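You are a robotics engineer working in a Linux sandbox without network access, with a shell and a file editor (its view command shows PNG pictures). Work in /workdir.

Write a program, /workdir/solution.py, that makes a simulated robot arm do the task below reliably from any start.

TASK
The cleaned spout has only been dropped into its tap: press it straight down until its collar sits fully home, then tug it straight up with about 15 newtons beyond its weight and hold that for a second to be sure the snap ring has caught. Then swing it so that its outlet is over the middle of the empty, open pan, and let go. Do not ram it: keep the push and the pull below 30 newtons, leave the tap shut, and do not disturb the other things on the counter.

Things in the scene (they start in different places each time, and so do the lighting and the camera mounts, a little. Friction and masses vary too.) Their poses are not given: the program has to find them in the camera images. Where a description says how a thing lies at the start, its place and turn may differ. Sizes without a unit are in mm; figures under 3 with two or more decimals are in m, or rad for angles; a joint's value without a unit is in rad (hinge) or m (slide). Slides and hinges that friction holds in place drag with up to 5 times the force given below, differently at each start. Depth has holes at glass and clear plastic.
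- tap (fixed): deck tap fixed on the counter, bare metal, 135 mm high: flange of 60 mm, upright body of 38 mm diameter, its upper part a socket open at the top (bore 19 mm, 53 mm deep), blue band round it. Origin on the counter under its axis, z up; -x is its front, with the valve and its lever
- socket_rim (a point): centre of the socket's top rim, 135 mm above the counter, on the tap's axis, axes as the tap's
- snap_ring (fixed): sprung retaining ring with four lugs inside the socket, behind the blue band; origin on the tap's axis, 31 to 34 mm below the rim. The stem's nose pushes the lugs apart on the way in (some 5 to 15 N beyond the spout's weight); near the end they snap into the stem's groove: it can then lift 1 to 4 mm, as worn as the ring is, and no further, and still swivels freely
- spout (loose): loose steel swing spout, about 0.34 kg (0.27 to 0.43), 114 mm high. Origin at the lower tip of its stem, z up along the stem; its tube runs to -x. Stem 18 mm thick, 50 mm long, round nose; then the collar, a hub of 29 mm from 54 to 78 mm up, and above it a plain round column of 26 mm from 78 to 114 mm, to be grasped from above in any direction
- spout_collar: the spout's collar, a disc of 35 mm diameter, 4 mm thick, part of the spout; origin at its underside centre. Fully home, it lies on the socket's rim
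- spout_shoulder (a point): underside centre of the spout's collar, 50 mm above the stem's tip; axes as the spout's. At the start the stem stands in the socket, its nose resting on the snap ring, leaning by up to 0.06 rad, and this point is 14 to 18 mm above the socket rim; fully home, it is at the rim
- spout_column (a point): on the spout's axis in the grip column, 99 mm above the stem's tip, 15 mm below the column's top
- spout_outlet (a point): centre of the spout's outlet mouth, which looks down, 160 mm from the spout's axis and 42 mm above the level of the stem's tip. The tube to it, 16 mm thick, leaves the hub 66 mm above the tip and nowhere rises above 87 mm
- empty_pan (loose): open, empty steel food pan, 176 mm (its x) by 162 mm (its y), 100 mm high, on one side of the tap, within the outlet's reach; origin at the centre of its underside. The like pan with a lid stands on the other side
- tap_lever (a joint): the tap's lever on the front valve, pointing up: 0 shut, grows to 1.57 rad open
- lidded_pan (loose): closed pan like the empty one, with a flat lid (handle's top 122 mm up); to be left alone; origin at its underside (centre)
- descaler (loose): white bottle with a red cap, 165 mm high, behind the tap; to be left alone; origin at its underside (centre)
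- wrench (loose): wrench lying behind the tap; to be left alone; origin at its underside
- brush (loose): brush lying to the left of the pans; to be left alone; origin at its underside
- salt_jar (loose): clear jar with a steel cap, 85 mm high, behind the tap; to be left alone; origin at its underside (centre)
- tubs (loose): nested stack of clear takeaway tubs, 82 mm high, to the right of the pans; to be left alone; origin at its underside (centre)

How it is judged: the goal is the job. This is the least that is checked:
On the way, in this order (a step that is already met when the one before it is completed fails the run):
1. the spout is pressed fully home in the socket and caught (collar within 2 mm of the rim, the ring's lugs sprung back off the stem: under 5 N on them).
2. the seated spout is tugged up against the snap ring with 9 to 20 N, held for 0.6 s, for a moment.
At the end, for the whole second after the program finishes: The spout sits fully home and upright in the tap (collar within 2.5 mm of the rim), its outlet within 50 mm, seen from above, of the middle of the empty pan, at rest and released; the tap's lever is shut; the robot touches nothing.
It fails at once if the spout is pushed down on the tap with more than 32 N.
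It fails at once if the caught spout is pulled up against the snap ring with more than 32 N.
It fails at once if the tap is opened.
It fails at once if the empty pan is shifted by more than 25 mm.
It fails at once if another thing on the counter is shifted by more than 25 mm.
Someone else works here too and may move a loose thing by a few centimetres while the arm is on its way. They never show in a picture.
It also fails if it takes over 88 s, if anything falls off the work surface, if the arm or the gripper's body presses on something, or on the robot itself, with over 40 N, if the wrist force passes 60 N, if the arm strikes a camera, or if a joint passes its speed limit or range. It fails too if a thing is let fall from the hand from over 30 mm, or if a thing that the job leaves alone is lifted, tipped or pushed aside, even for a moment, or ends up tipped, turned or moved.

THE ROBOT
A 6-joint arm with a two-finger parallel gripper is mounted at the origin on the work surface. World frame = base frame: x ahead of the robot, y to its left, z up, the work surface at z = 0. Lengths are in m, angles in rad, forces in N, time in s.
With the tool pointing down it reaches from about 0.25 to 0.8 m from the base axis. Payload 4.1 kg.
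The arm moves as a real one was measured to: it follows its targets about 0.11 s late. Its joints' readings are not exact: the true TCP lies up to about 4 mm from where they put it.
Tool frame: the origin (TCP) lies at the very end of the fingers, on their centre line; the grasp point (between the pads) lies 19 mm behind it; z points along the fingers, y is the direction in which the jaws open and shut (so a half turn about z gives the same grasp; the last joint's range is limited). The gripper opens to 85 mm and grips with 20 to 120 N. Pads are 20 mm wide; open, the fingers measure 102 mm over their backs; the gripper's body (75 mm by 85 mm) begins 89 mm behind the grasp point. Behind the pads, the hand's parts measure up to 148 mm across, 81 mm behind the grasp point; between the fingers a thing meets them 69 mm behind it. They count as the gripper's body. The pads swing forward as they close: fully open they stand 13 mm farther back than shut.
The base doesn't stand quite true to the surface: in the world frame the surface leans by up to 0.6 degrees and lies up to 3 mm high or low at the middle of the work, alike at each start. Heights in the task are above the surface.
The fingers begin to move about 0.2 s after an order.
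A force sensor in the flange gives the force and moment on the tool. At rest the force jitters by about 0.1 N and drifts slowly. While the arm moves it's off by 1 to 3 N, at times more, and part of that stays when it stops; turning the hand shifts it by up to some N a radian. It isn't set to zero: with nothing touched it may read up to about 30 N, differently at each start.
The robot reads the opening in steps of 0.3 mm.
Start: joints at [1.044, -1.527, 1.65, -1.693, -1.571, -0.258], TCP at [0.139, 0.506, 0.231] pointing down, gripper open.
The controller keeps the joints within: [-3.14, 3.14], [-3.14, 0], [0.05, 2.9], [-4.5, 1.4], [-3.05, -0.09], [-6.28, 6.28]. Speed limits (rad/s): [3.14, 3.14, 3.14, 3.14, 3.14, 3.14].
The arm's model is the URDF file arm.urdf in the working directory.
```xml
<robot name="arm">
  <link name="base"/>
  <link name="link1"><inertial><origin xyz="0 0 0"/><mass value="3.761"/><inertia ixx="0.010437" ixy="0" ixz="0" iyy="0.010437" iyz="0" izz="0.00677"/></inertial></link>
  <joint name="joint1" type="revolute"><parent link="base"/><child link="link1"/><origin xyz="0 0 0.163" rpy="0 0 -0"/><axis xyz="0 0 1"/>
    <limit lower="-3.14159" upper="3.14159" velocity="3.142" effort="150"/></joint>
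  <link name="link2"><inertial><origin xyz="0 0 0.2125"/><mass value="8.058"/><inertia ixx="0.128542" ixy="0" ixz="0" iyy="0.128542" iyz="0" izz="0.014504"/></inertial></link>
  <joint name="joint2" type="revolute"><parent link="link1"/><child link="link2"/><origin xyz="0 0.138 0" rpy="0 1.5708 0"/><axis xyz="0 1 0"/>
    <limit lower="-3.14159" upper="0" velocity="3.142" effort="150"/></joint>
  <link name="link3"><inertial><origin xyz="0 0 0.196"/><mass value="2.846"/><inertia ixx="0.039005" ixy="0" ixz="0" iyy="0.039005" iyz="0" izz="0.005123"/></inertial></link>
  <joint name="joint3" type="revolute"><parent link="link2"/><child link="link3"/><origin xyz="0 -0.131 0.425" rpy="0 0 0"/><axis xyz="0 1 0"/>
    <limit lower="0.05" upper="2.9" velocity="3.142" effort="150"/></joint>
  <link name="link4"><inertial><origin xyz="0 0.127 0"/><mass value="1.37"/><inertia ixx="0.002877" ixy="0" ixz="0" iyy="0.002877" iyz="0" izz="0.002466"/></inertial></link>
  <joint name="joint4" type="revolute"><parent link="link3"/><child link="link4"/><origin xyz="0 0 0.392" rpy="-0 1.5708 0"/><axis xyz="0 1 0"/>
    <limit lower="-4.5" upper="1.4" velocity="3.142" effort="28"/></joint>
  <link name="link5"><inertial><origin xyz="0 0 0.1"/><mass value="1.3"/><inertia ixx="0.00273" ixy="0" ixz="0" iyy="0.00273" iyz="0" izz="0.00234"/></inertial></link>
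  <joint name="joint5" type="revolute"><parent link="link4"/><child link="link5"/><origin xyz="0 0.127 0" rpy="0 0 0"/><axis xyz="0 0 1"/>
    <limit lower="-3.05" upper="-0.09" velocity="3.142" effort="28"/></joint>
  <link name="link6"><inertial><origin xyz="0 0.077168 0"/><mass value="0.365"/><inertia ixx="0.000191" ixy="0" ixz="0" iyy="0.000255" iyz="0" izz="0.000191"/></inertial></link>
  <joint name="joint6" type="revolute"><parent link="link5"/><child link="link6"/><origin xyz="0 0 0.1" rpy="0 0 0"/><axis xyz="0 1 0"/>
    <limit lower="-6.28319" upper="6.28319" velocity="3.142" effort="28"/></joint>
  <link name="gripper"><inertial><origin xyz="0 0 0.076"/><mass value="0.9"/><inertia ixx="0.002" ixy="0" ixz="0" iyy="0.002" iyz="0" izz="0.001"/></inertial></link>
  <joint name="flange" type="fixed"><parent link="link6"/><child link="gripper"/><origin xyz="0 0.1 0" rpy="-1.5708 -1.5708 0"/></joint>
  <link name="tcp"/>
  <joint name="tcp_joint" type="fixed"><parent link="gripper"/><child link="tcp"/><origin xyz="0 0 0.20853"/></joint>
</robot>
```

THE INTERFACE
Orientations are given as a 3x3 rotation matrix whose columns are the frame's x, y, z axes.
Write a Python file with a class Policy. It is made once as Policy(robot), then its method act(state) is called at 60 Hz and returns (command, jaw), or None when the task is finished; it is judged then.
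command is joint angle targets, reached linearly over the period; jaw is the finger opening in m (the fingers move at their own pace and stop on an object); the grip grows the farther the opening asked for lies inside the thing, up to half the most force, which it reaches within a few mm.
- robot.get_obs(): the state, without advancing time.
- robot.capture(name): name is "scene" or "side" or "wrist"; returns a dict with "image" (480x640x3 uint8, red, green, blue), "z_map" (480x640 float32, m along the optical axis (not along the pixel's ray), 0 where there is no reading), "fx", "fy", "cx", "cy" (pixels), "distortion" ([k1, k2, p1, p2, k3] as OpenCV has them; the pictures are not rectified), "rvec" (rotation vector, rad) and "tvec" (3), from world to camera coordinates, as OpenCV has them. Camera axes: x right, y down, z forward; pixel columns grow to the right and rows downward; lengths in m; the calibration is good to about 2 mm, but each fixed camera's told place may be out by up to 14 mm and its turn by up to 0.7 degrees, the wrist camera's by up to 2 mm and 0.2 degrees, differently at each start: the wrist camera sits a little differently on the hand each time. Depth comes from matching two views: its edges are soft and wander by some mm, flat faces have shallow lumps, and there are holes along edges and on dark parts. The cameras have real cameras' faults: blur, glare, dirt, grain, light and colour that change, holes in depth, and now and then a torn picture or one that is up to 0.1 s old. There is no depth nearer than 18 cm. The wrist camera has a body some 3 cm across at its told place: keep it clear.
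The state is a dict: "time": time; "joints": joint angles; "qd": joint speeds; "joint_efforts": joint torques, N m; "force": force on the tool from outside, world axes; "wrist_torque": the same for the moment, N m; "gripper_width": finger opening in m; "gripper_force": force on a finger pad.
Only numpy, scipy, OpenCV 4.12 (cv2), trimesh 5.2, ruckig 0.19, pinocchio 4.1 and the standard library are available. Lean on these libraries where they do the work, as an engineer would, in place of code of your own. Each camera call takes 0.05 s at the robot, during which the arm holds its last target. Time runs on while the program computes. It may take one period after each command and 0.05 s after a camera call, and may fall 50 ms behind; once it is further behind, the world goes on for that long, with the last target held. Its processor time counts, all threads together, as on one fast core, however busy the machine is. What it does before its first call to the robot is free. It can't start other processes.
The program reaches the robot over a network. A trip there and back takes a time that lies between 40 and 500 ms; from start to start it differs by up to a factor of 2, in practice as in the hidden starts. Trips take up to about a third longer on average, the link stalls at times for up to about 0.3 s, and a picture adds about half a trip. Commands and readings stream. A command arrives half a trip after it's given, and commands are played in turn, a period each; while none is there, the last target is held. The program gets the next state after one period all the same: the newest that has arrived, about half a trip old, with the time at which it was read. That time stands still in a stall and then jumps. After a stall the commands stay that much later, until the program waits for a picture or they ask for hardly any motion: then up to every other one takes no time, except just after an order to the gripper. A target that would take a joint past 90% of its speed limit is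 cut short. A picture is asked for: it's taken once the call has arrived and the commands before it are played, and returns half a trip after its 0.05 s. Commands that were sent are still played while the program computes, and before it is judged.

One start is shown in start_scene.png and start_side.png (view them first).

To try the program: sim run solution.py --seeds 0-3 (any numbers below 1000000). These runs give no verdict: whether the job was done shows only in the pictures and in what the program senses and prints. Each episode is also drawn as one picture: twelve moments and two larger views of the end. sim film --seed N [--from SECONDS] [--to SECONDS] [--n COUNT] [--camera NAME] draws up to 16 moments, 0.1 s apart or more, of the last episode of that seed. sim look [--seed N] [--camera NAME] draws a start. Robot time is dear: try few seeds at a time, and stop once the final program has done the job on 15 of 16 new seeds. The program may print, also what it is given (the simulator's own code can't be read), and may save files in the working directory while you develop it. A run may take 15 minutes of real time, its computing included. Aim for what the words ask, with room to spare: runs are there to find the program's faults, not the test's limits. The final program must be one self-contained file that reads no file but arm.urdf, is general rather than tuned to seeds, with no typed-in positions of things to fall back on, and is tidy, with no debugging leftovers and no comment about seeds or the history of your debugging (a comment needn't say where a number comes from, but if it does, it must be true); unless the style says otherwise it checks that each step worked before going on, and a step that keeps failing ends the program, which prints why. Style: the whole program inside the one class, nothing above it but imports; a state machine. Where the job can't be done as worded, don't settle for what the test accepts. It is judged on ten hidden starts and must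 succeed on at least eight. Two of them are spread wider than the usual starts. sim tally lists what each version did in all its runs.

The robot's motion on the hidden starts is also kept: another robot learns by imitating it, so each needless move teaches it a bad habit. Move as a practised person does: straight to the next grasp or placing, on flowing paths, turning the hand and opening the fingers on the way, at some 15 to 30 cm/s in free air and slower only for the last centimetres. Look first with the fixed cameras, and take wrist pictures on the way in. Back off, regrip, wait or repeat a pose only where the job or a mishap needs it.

View /workdir/start_scene.png

View /workdir/start_side.png

```bash
cd /workdir; ls -la; sim --help; sim run --help; sim look --help; nproc; cat arm.urdf | head -50
```

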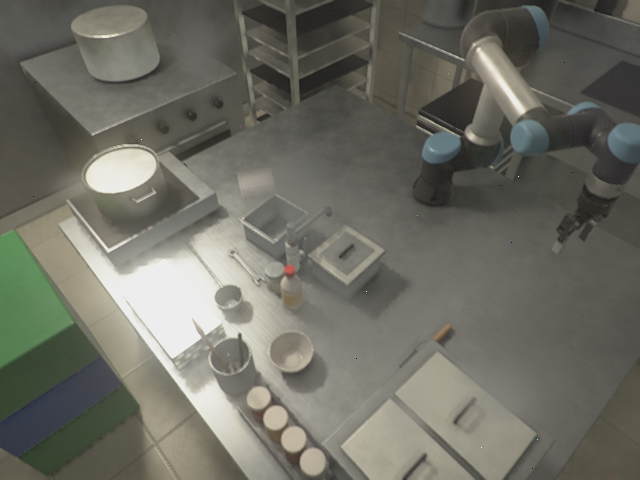

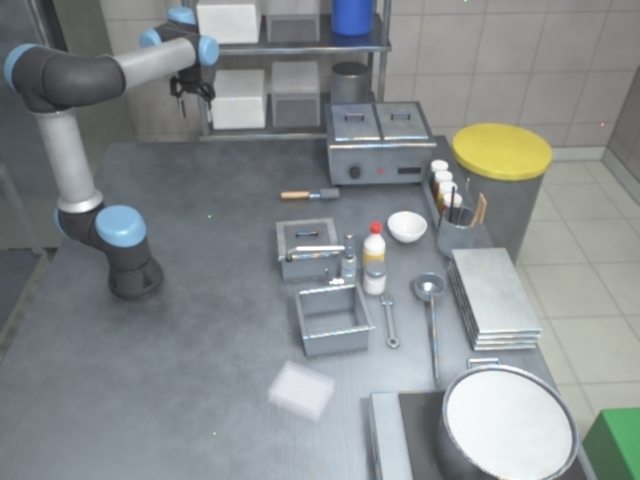

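```text
total 688
drwxr-xr-x  3 agent agent   4096 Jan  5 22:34 .
drwxr-xr-x 23 root  root    4096 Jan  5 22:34 ..
-rw-r--r--  1 agent agent   2854 Jan  1  1970 arm.urdf
drwxr-xr-x  2 agent agent   4096 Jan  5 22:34 pics
-rw-r--r--  1 agent agent 390217 Jan  1  1970 start_scene.png
-rw-r--r--  1 agent agent 292097 Jan  1  1970 start_side.png
usage: sim [-h] {run,look,film,tally} ...

positional arguments:
  {run,look,film,tally}

options:
  -h, --help            show this help message and exit
usage: sim run [-h] [--seeds SEEDS] [--film] program

positional arguments:
  program

options:
  -h, --help     show this help message and exit
  --seeds SEEDS
  --film
usage: sim look [-h] [--seed SEED] [--camera CAMERA]

options:
  -h, --help       show this help message and exit
  --seed SEED
  --camera CAMERA
4
<robot name="arm">
  <link name="base"/>
  <link name="link1"><inertial><origin xyz="0 0 0"/><mass value="3.761"/><inertia ixx="0.010437" ixy="0" ixz="0" iyy="0.010437" iyz="0" izz="0.00677"/></inertial></link>
  <joint name="joint1" type="revolute"><parent link="base"/><child link="link1"/><origin xyz="0 0 0.163" rpy="0 0 -0"/><axis xyz="0 0 1"/>
    <limit lower="-3.14159" upper="3.14159" velocity="3.142" effort="150"/></joint>
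  <link name="link2"><inertial><origin xyz="0 0 0.2125"/><mass value="8.058"/><inertia ixx="0.128542" ixy="0" ixz="0" iyy="0.128542" iyz="0" izz="0.014504"/></inertial></link>
  <joint name="joint2" type="revolute"><parent link="link1"/><child link="link2"/><origin xyz="0 0.138 0" rpy="0 1.5708 0"/><axis xyz="0 1 0"/>
    <limit lower="-3.14159" upper="0" velocity="3.142" effort="150"/></joint>
  <link name="link3"><inertial><origin xyz="0 0 0.196"/><mass value="2.846"/><inertia ixx="0.039005" ixy="0" ixz="0" iyy="0.039005" iyz="0" izz="0.005123"/></inertial></link>
  <joint name="joint3" type="revolute"><parent link="link2"/><child link="link3"/><origin xyz="0 -0.131 0.425" rpy="0 0 0"/><axis xyz="0 1 0"/>
    <limit lower="0.05" upper="2.9" velocity="3.142" effort="150"/></joint>
  <link name="link4"><inertial><origin xyz="0 0.127 0"/><mass value="1.37"/><inertia ixx="0.002877" ixy="0" ixz="0" iyy="0.002877" iyz="0" izz="0.002466"/></inertial></link>
  <joint name="joint4" type="revolute"><parent link="link3"/><child link="link4"/><origin xyz="0 0 0.392" rpy="-0 1.5708 0"/><axis xyz="0 1 0"/>
    <limit lower="-4.5" upper="1.4" velocity="3.142" effort="28"/></joint>
  <link name="link5"><inertial><origin xyz="0 0 0.1"/><mass value="1.3"/><inertia ixx="0.00273" ixy="0" ixz="0" iyy="0.00273" iyz="0" izz="0.00234"/></inertial></link>
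  <joint name="joint5" type="revolute"><parent link="link4"/><child link="link5"/><origin xyz="0 0.127 0" rpy="0 0 0"/><axis xyz="0 0 1"/>
    <limit lower="-3.05" upper="-0.09" velocity="3.142" effort="28"/></joint>
  <link name="link6"><inertial><origin xyz="0 0.077168 0"/><mass value="0.365"/><inertia ixx="0.000191" ixy="0" ixz="0" iyy="0.000255" iyz="0" izz="0.000191"/></inertial></link>
  <joint name="joint6" type="revolute"><parent link="link5"/><child link="link6"/><origin xyz="0 0 0.1" rpy="0 0 0"/><axis xyz="0 1 0"/>
    <limit lower="-6.28319" upper="6.28319" velocity="3.142" effort="28"/></joint>
  <link name="gripper"><inertial><origin xyz="0 0 0.076"/><mass value="0.9"/><inertia ixx="0.002" ixy="0" ixz="0" iyy="0.002" iyz="0" izz="0.001"/></inertial></link>
  <joint name="flange" type="fixed"><parent link="link6"/><child link="gripper"/><origin xyz="0 0.1 0" rpy="-1.5708 -1.5708 0"/></joint>
  <link name="tcp"/>
  <joint name="tcp_joint" type="fixed"><parent link="gripper"/><child link="tcp"/><origin xyz="0 0 0.20853"/></joint>
</robot>
```

```bash
cd /workdir; for s in 1 2 3; do sim look --seed $s; done; sim look --seed 1 --camera wrist; ls pics; python3 -c "import matplotlib; print('mpl')"; python3 -c "import cv2, pinocchio, ruckig; print('ok')"; sim tally
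```

```text
picture: /workdir/pics/look_1.png
picture: /workdir/pics/look_2.png
picture: /workdir/pics/look_3.png
picture: /workdir/pics/look_4.png
look_1.png
look_2.png
look_3.png
look_4.png
ok
no runs yet
Traceback (most recent call last):
  File "<string>", line 1, in <module>
    import matplotlib; print('mpl')
    ^^^^^^^^^^^^^^^^^
ModuleNotFoundError: No module named 'matplotlib'
```

View /workdir/pics/look_1.png

View /workdir/pics/look_2.png

View /workdir/pics/look_3.png

View /workdir/pics/look_4.png

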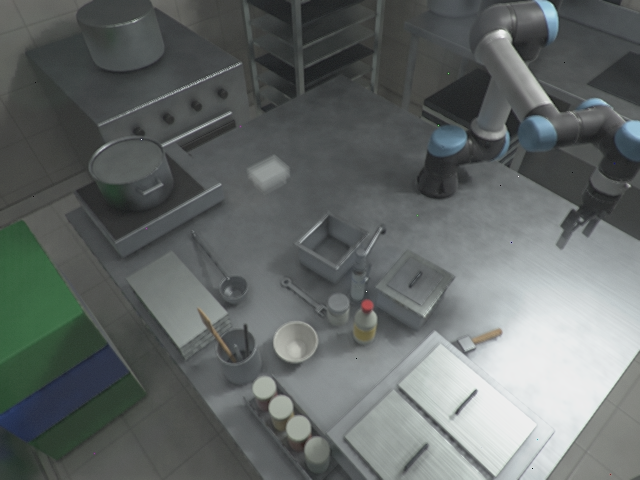

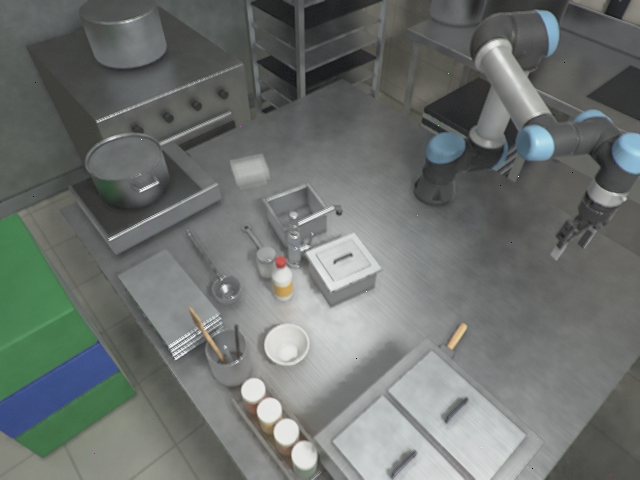

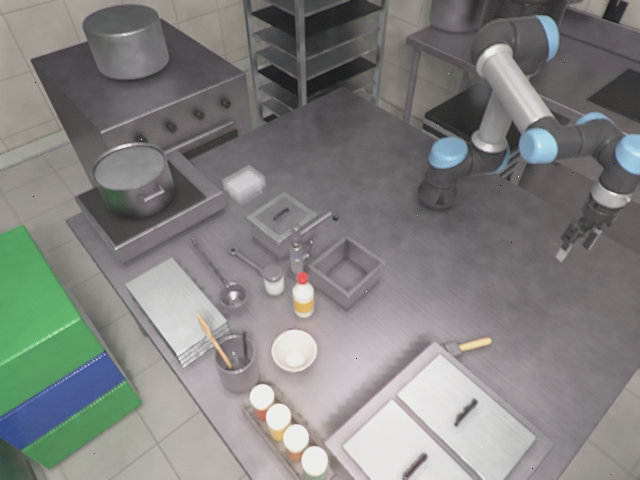

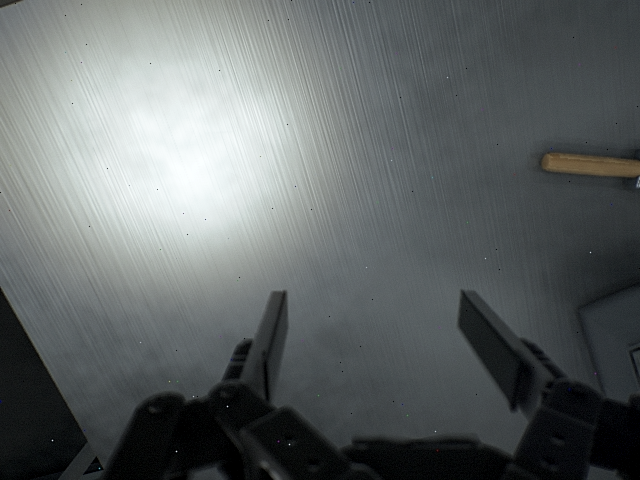

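```bash
cd /workdir; mkdir -p data; cat > probe0.py <<'E'
import numpy as np, pickle, time, os
class Policy:
    def __init__(s, robot):
        s.r=robot; s.n=0; s.log=[]
    def act(s, st):
        s.n+=1
        if s.n==1:
            d={'st':st}
            for c in ('scene','side','wrist'):
                d[c]=s.r.capture(c); print(c, s.r.get_obs()['time'])
            k=len([f for f in os.listdir('data') if f.startswith('p0')])
            name='data/p0_%08d.pkl'%int(abs(d['scene']['tvec'][0])*1e8)
            pickle.dump(d,open(name,'wb')); print(name, st)
        if s.n>3: return None
        return st['joints'],0.085
E
time sim run probe0.py --seeds 0-5; ls data
```

```text
seed 0: ran (2.65 s)
  peaks (forces smoothed over 0.04 s; joint_speed as a share of its limit): {'wrist_N': 0.02, 'joint_speed': 0.0}
  printed:
    scene 0.2667
    side 0.6833
    wrist 1.0583
    data/p0_39127298.pkl {'time': 0.0, 'joints': array([ 1.043904, -1.527096,  1.649604, -1.6932  , -1.5708  , -0.258108]), 'qd': array([ 6.54076903e-04, -3.43259292e-04, -5.75185803e-04, -1.33532893e-03,
           -9.19404329e-04, -9.07626169e-05]), 'joint_efforts': array([ 2.17425543e-02, -2.54378800e+01, -2.29388036e+01, -2.51442970e+00,
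            2.82991652e-03,  1.86107710e-03]), 'force': array([  9.37114119,  18.22995128, -30.54911319]), 'wrist_torque': array([ 0.45949432, -0.57344844, -0.20036988]), 'gripper_force': 0.0, 'gripper_width': 0.08524999999999999}
seed 1: ran (2.85 s)
  peaks (forces smoothed over 0.04 s; joint_speed as a share of its limit): {'wrist_N': 0.02, 'joint_speed': 0.0}
  printed:
    scene 0.3
    side 0.7667
    wrist 1.25
    data/p0_43691565.pkl {'time': 0.0, 'joints': array([ 1.043904, -1.527096,  1.649604, -1.6932  , -1.5708  , -0.258096]), 'qd': array([-0.00029553,  0.00032615, -0.00037265, -0.00082096,  0.00172307,
            0.00110743]), 'joint_efforts': array([ 2.27367349e-02, -2.54438918e+01, -2.29365346e+01, -2.51374886e+00,
            7.89603975e-03,  4.29654774e-03]), 'force': array([  2.77514026, -17.22327295,  -7.8732964 ]), 'wrist_torque': array([-0.18988273,  0.06242748, -0.19115725]), 'gripper_force': 0.0, 'gripper_width': 0.08524999999999999}
seed 2: ran (3.03 s)
  peaks (forces smoothed over 0.04 s; joint_speed as a share of its limit): {'wrist_N': 0.02, 'joint_speed': 0.0}
  printed:
    scene 0.3583
    side 0.8667
    wrist 1.375
    data/p0_40431594.pkl {'time': 0.0, 'joints': array([ 1.043904, -1.527096,  1.649604, -1.6932  , -1.5708  , -0.258096]), 'qd': array([-0.00046678, -0.00053122,  0.00167324, -0.00026835,  0.00105768,
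           -0.00110049]), 'joint_efforts': array([ 2.17590239e-02, -2.54479330e+01, -2.29389828e+01, -2.51452110e+00,
            3.24591320e-03, -3.27517559e-03]), 'force': array([ -0.69870148,  -6.69129311, -26.17494164]), 'wrist_torque': array([ 0.20381257,  0.3684922 , -0.0984238 ]), 'gripper_force': 0.0, 'gripper_width': 0.08524999999999999}
seed 3: ran (3.03 s)
  peaks (forces smoothed over 0.04 s; joint_speed as a share of its limit): {'wrist_N': 0.02, 'joint_speed': 0.0}
  printed:
    scene 0.3417
    side 0.85
    wrist 1.4
    data/p0_43842704.pkl {'time': 0.0, 'joints': array([ 1.043904, -1.527096,  1.649604, -1.6932  , -1.5708  , -0.258096]), 'qd': array([-6.92926525e-04,  7.70194191e-04,  9.50268908e-04,  5.00303617e-06,
           -4.56716861e-05, -7.78015752e-04]), 'joint_efforts': array([ 1.79218913e-02, -2.54547226e+01, -2.29400156e+01, -2.50937766e+00,
            5.40932275e-03, -6.30207923e-04]), 'force': array([ 8.55724873, -0.12046953,  0.63104138]), 'wrist_torque': array([-0.00346013, -0.11062378, -0.05821885]), 'gripper_force': 0.0, 'gripper_width': 0.08524999999999999}
seed 4: ran (2.32 s)
  peaks (forces smoothed over 0.04 s; joint_speed as a share of its limit): {'wrist_N': 0.02, 'joint_speed': 0.0}
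  printed:
    scene 0.225
    side 0.5083
    wrist 0.7833
    data/p0_38972299.pkl {'time': 0.0, 'joints': array([ 1.043904, -1.527096,  1.649604, -1.6932  , -1.5708  , -0.258096]), 'qd': array([-0.00018269,  0.00040926,  0.0004094 , -0.00137677, -0.0004082 ,
            0.00023589]), 'joint_efforts': array([ 2.09594916e-02, -2.54514901e+01, -2.29400362e+01, -2.51270303e+00,
           -8.54125478e-04, -2.48153414e-03]), 'force': array([-21.19946422,  -1.69479142,  -6.45752076]), 'wrist_torque': array([ 0.01884714,  0.66849051, -0.22390728]), 'gripper_force': 0.0, 'gripper_width': 0.08524999999999999}
seed 5: ran (2.72 s)
  peaks (forces smoothed over 0.04 s; joint_speed as a share of its limit): {'wrist_N': 0.02, 'joint_speed': 0.0}
  printed:
    scene 0.4417
    side 0.8
    wrist 1.1583
    data/p0_44309760.pkl {'time': 0.0, 'joints': array([ 1.043904, -1.527096,  1.649604, -1.6932  , -1.5708  , -0.258108]), 'qd': array([ 0.00034053,  0.00153334,  0.00013051, -0.00198945,  0.00064883,
           -0.00011235]), 'joint_efforts': array([ 2.14129716e-02, -2.54598927e+01, -2.29446281e+01, -2.51058996e+00,
           -2.08460060e-03,  2.16164901e-03]), 'force': array([  4.26255043, -21.47515687,  -4.16616763]), 'wrist_torque': array([-1.27321888, -0.42608401,  0.88507719]), 'gripper_force': 0.0, 'gripper_width': 0.08524999999999999}
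seed 0 drawn, picture: /workdir/pics/film_6_0.png
seed 1 drawn, picture: /workdir/pics/film_6_1.png
seed 2 drawn, picture: /workdir/pics/film_6_2.png
seed 3 drawn, picture: /workdir/pics/film_6_3.png
seed 4 drawn, picture: /workdir/pics/film_6_4.png
seed 5 drawn, picture: /workdir/pics/film_6_5.png
6 run
p0_38972299.pkl
p0_39127298.pkl
p0_40431594.pkl
p0_43691565.pkl
p0_43842704.pkl
p0_44309760.pkl

real	0m14.132s
user	0m0.026s
sys	0m0.004s
```

```bash
cd /workdir; cat > util.py <<'E'
import numpy as np, cv2, pickle, glob, os
np.set_printoptions(precision=4,suppress=True,linewidth=160)
def cloud(c):
    K=np.array([[c['fx'],0,c['cx']],[0,c['fy'],c['cy']],[0,0,1]])
    u,v=np.meshgrid(np.arange(640.),np.arange(480.))
    n=cv2.undistortPoints(np.stack([u,v],-1).reshape(-1,1,2),K,np.array(c['distortion'])).reshape(480,640,2)
    z=c['z_map']; P=np.dstack([n*z[...,None],z])
    R=cv2.Rodrigues(np.array(c['rvec']))[0]
    return (P-np.array(c['tvec']))@R, z>0
def pose(c):
    R=cv2.Rodrigues(np.array(c['rvec']))[0]; return R.T,-R.T@np.array(c['tvec'])
def hmap(P,x0=.25,x1=.85,y0=-.35,y1=.35,res=.003,zmax=.3,sc=2):
    m=(P[:,0]>x0)&(P[:,0]<x1)&(P[:,1]>y0)&(P[:,1]<y1)&(P[:,2]<.32);P=P[m]
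    H=np.full((int((x1-x0)/res)+1,int((y1-y0)/res)+1),-1.)
    np.maximum.at(H,(((x1-P[:,0])/res).astype(int),((y1-P[:,1])/res).astype(int)),P[:,2])
    im=cv2.applyColorMap(np.clip((H+.02)/zmax*255,0,255).astype(np.uint8),cv2.COLORMAP_TURBO); im[H<-.5]=0
    return cv2.resize(im,None,fx=sc,fy=sc,interpolation=cv2.INTER_NEAREST)
E
cat > a.py <<'E'
from util import *
import pinocchio as pin
fs=sorted(glob.glob('data/p0*'),key=os.path.getmtime)
m=pin.buildModelFromUrdf('arm.urdf');D=m.createData()
rows=[]
for f in fs:
    d=pickle.load(open(f,'rb'))
    pin.framesForwardKinematics(m,D,d['st']['joints']);T=D.oMf[m.getFrameId('tcp')]
    for c in ('scene','side','wrist'):
        print(c,pose(d[c])[1],[round(d[c][k],1) for k in('fx','fy','cx','cy')],np.array(d[c]['distortion']))
    R,p=pose(d['wrist']); print(T.rotation.T@(p-T.translation)); 
    r=[]
    for c in('scene','side'):
        P,ok=cloud(d[c]); r.append(hmap(P[ok]))
    rows.append(np.vstack(r))
print(T, T.rotation.T@R)
cv2.imwrite('pics/a.png',np.hstack(rows[:4]))
E
python3 a.py
```

View /workdir/pics/a.png

```text
scene [1.1335 0.653  1.1699] [460.8, 460.8, 319.5, 239.5] [-0.  0.  0.  0.  0.]
side [ 0.4699 -1.1222  1.1032] [536.1, 536.1, 319.5, 239.5] [0. 0. 0. 0. 0.]
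wrist [0.1392 0.5924 0.4196] [387.4, 386.8, 329.2, 243.2] [-0.0568  0.0683 -0.0002  0.0008 -0.0218]
[ 0.0831 -0.0231 -0.1885]
scene [1.1512 0.6433 1.1761] [460.8, 460.8, 319.5, 239.5] [-0.  0.  0.  0.  0.]
side [ 0.4827 -1.138   1.0936] [536.1, 536.1, 319.5, 239.5] [0. 0. 0. 0. 0.]
wrist [0.1392 0.5924 0.4196] [387.4, 386.8, 329.2, 243.2] [-0.0568  0.0683 -0.0002  0.0008 -0.0218]
[ 0.0831 -0.0231 -0.1885]
scene [1.1531 0.6546 1.1712] [460.8, 460.8, 319.5, 239.5] [-0.  0.  0.  0.  0.]
side [ 0.4832 -1.1164  1.0935] [536.1, 536.1, 319.5, 239.5] [0. 0. 0. 0. 0.]
wrist [0.1392 0.5924 0.4196] [387.4, 386.8, 329.2, 243.2] [-0.0568  0.0683 -0.0002  0.0008 -0.0218]
[ 0.0831 -0.0231 -0.1885]
scene [1.1636 0.6202 1.1831] [460.8, 460.8, 319.5, 239.5] [-0.  0.  0.  0.  0.]
side [ 0.466  -1.1346  1.0968] [536.1, 536.1, 319.5, 239.5] [0. 0. 0. 0. 0.]
wrist [0.1392 0.5924 0.4196] [387.4, 386.8, 329.2, 243.2] [-0.0568  0.0683 -0.0002  0.0008 -0.0218]
[ 0.0831 -0.0231 -0.1885]
scene [1.1758 0.6428 1.1723] [460.8, 460.8, 319.5, 239.5] [-0.  0.  0.  0.  0.]
side [ 0.4588 -1.1293  1.0919] [536.1, 536.1, 319.5, 239.5] [0. 0. 0. 0. 0.]
wrist [0.1392 0.5924 0.4196] [387.4, 386.8, 329.2, 243.2] [-0.0568  0.0683 -0.0002  0.0008 -0.0218]
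[ 0.0831 -0.0231 -0.1885]
scene [1.1796 0.6465 1.1766] [460.8, 460.8, 319.5, 239.5] [-0.  0.  0.  0.  0.]
side [ 0.4682 -1.1394  1.1163] [536.1, 536.1, 319.5, 239.5] [0. 0. 0. 0. 0.]
wrist [0.1392 0.5924 0.4196] [387.4, 386.8, 329.2, 243.2] [-0.0568  0.0683 -0.0002  0.0008 -0.0218]
[ 0.0831 -0.0231 -0.1885]
  R =
    0.265556     0.964095 -4.94385e-05
    0.964095    -0.265556 -9.93499e-05
-0.000108911 -2.12804e-05           -1
  p =  0.13942 0.506134 0.231148
 [[-0.0012 -0.9607 -0.2776]
 [ 1.     -0.0011 -0.0006]
 [ 0.0002 -0.2776  0.9607]]
```

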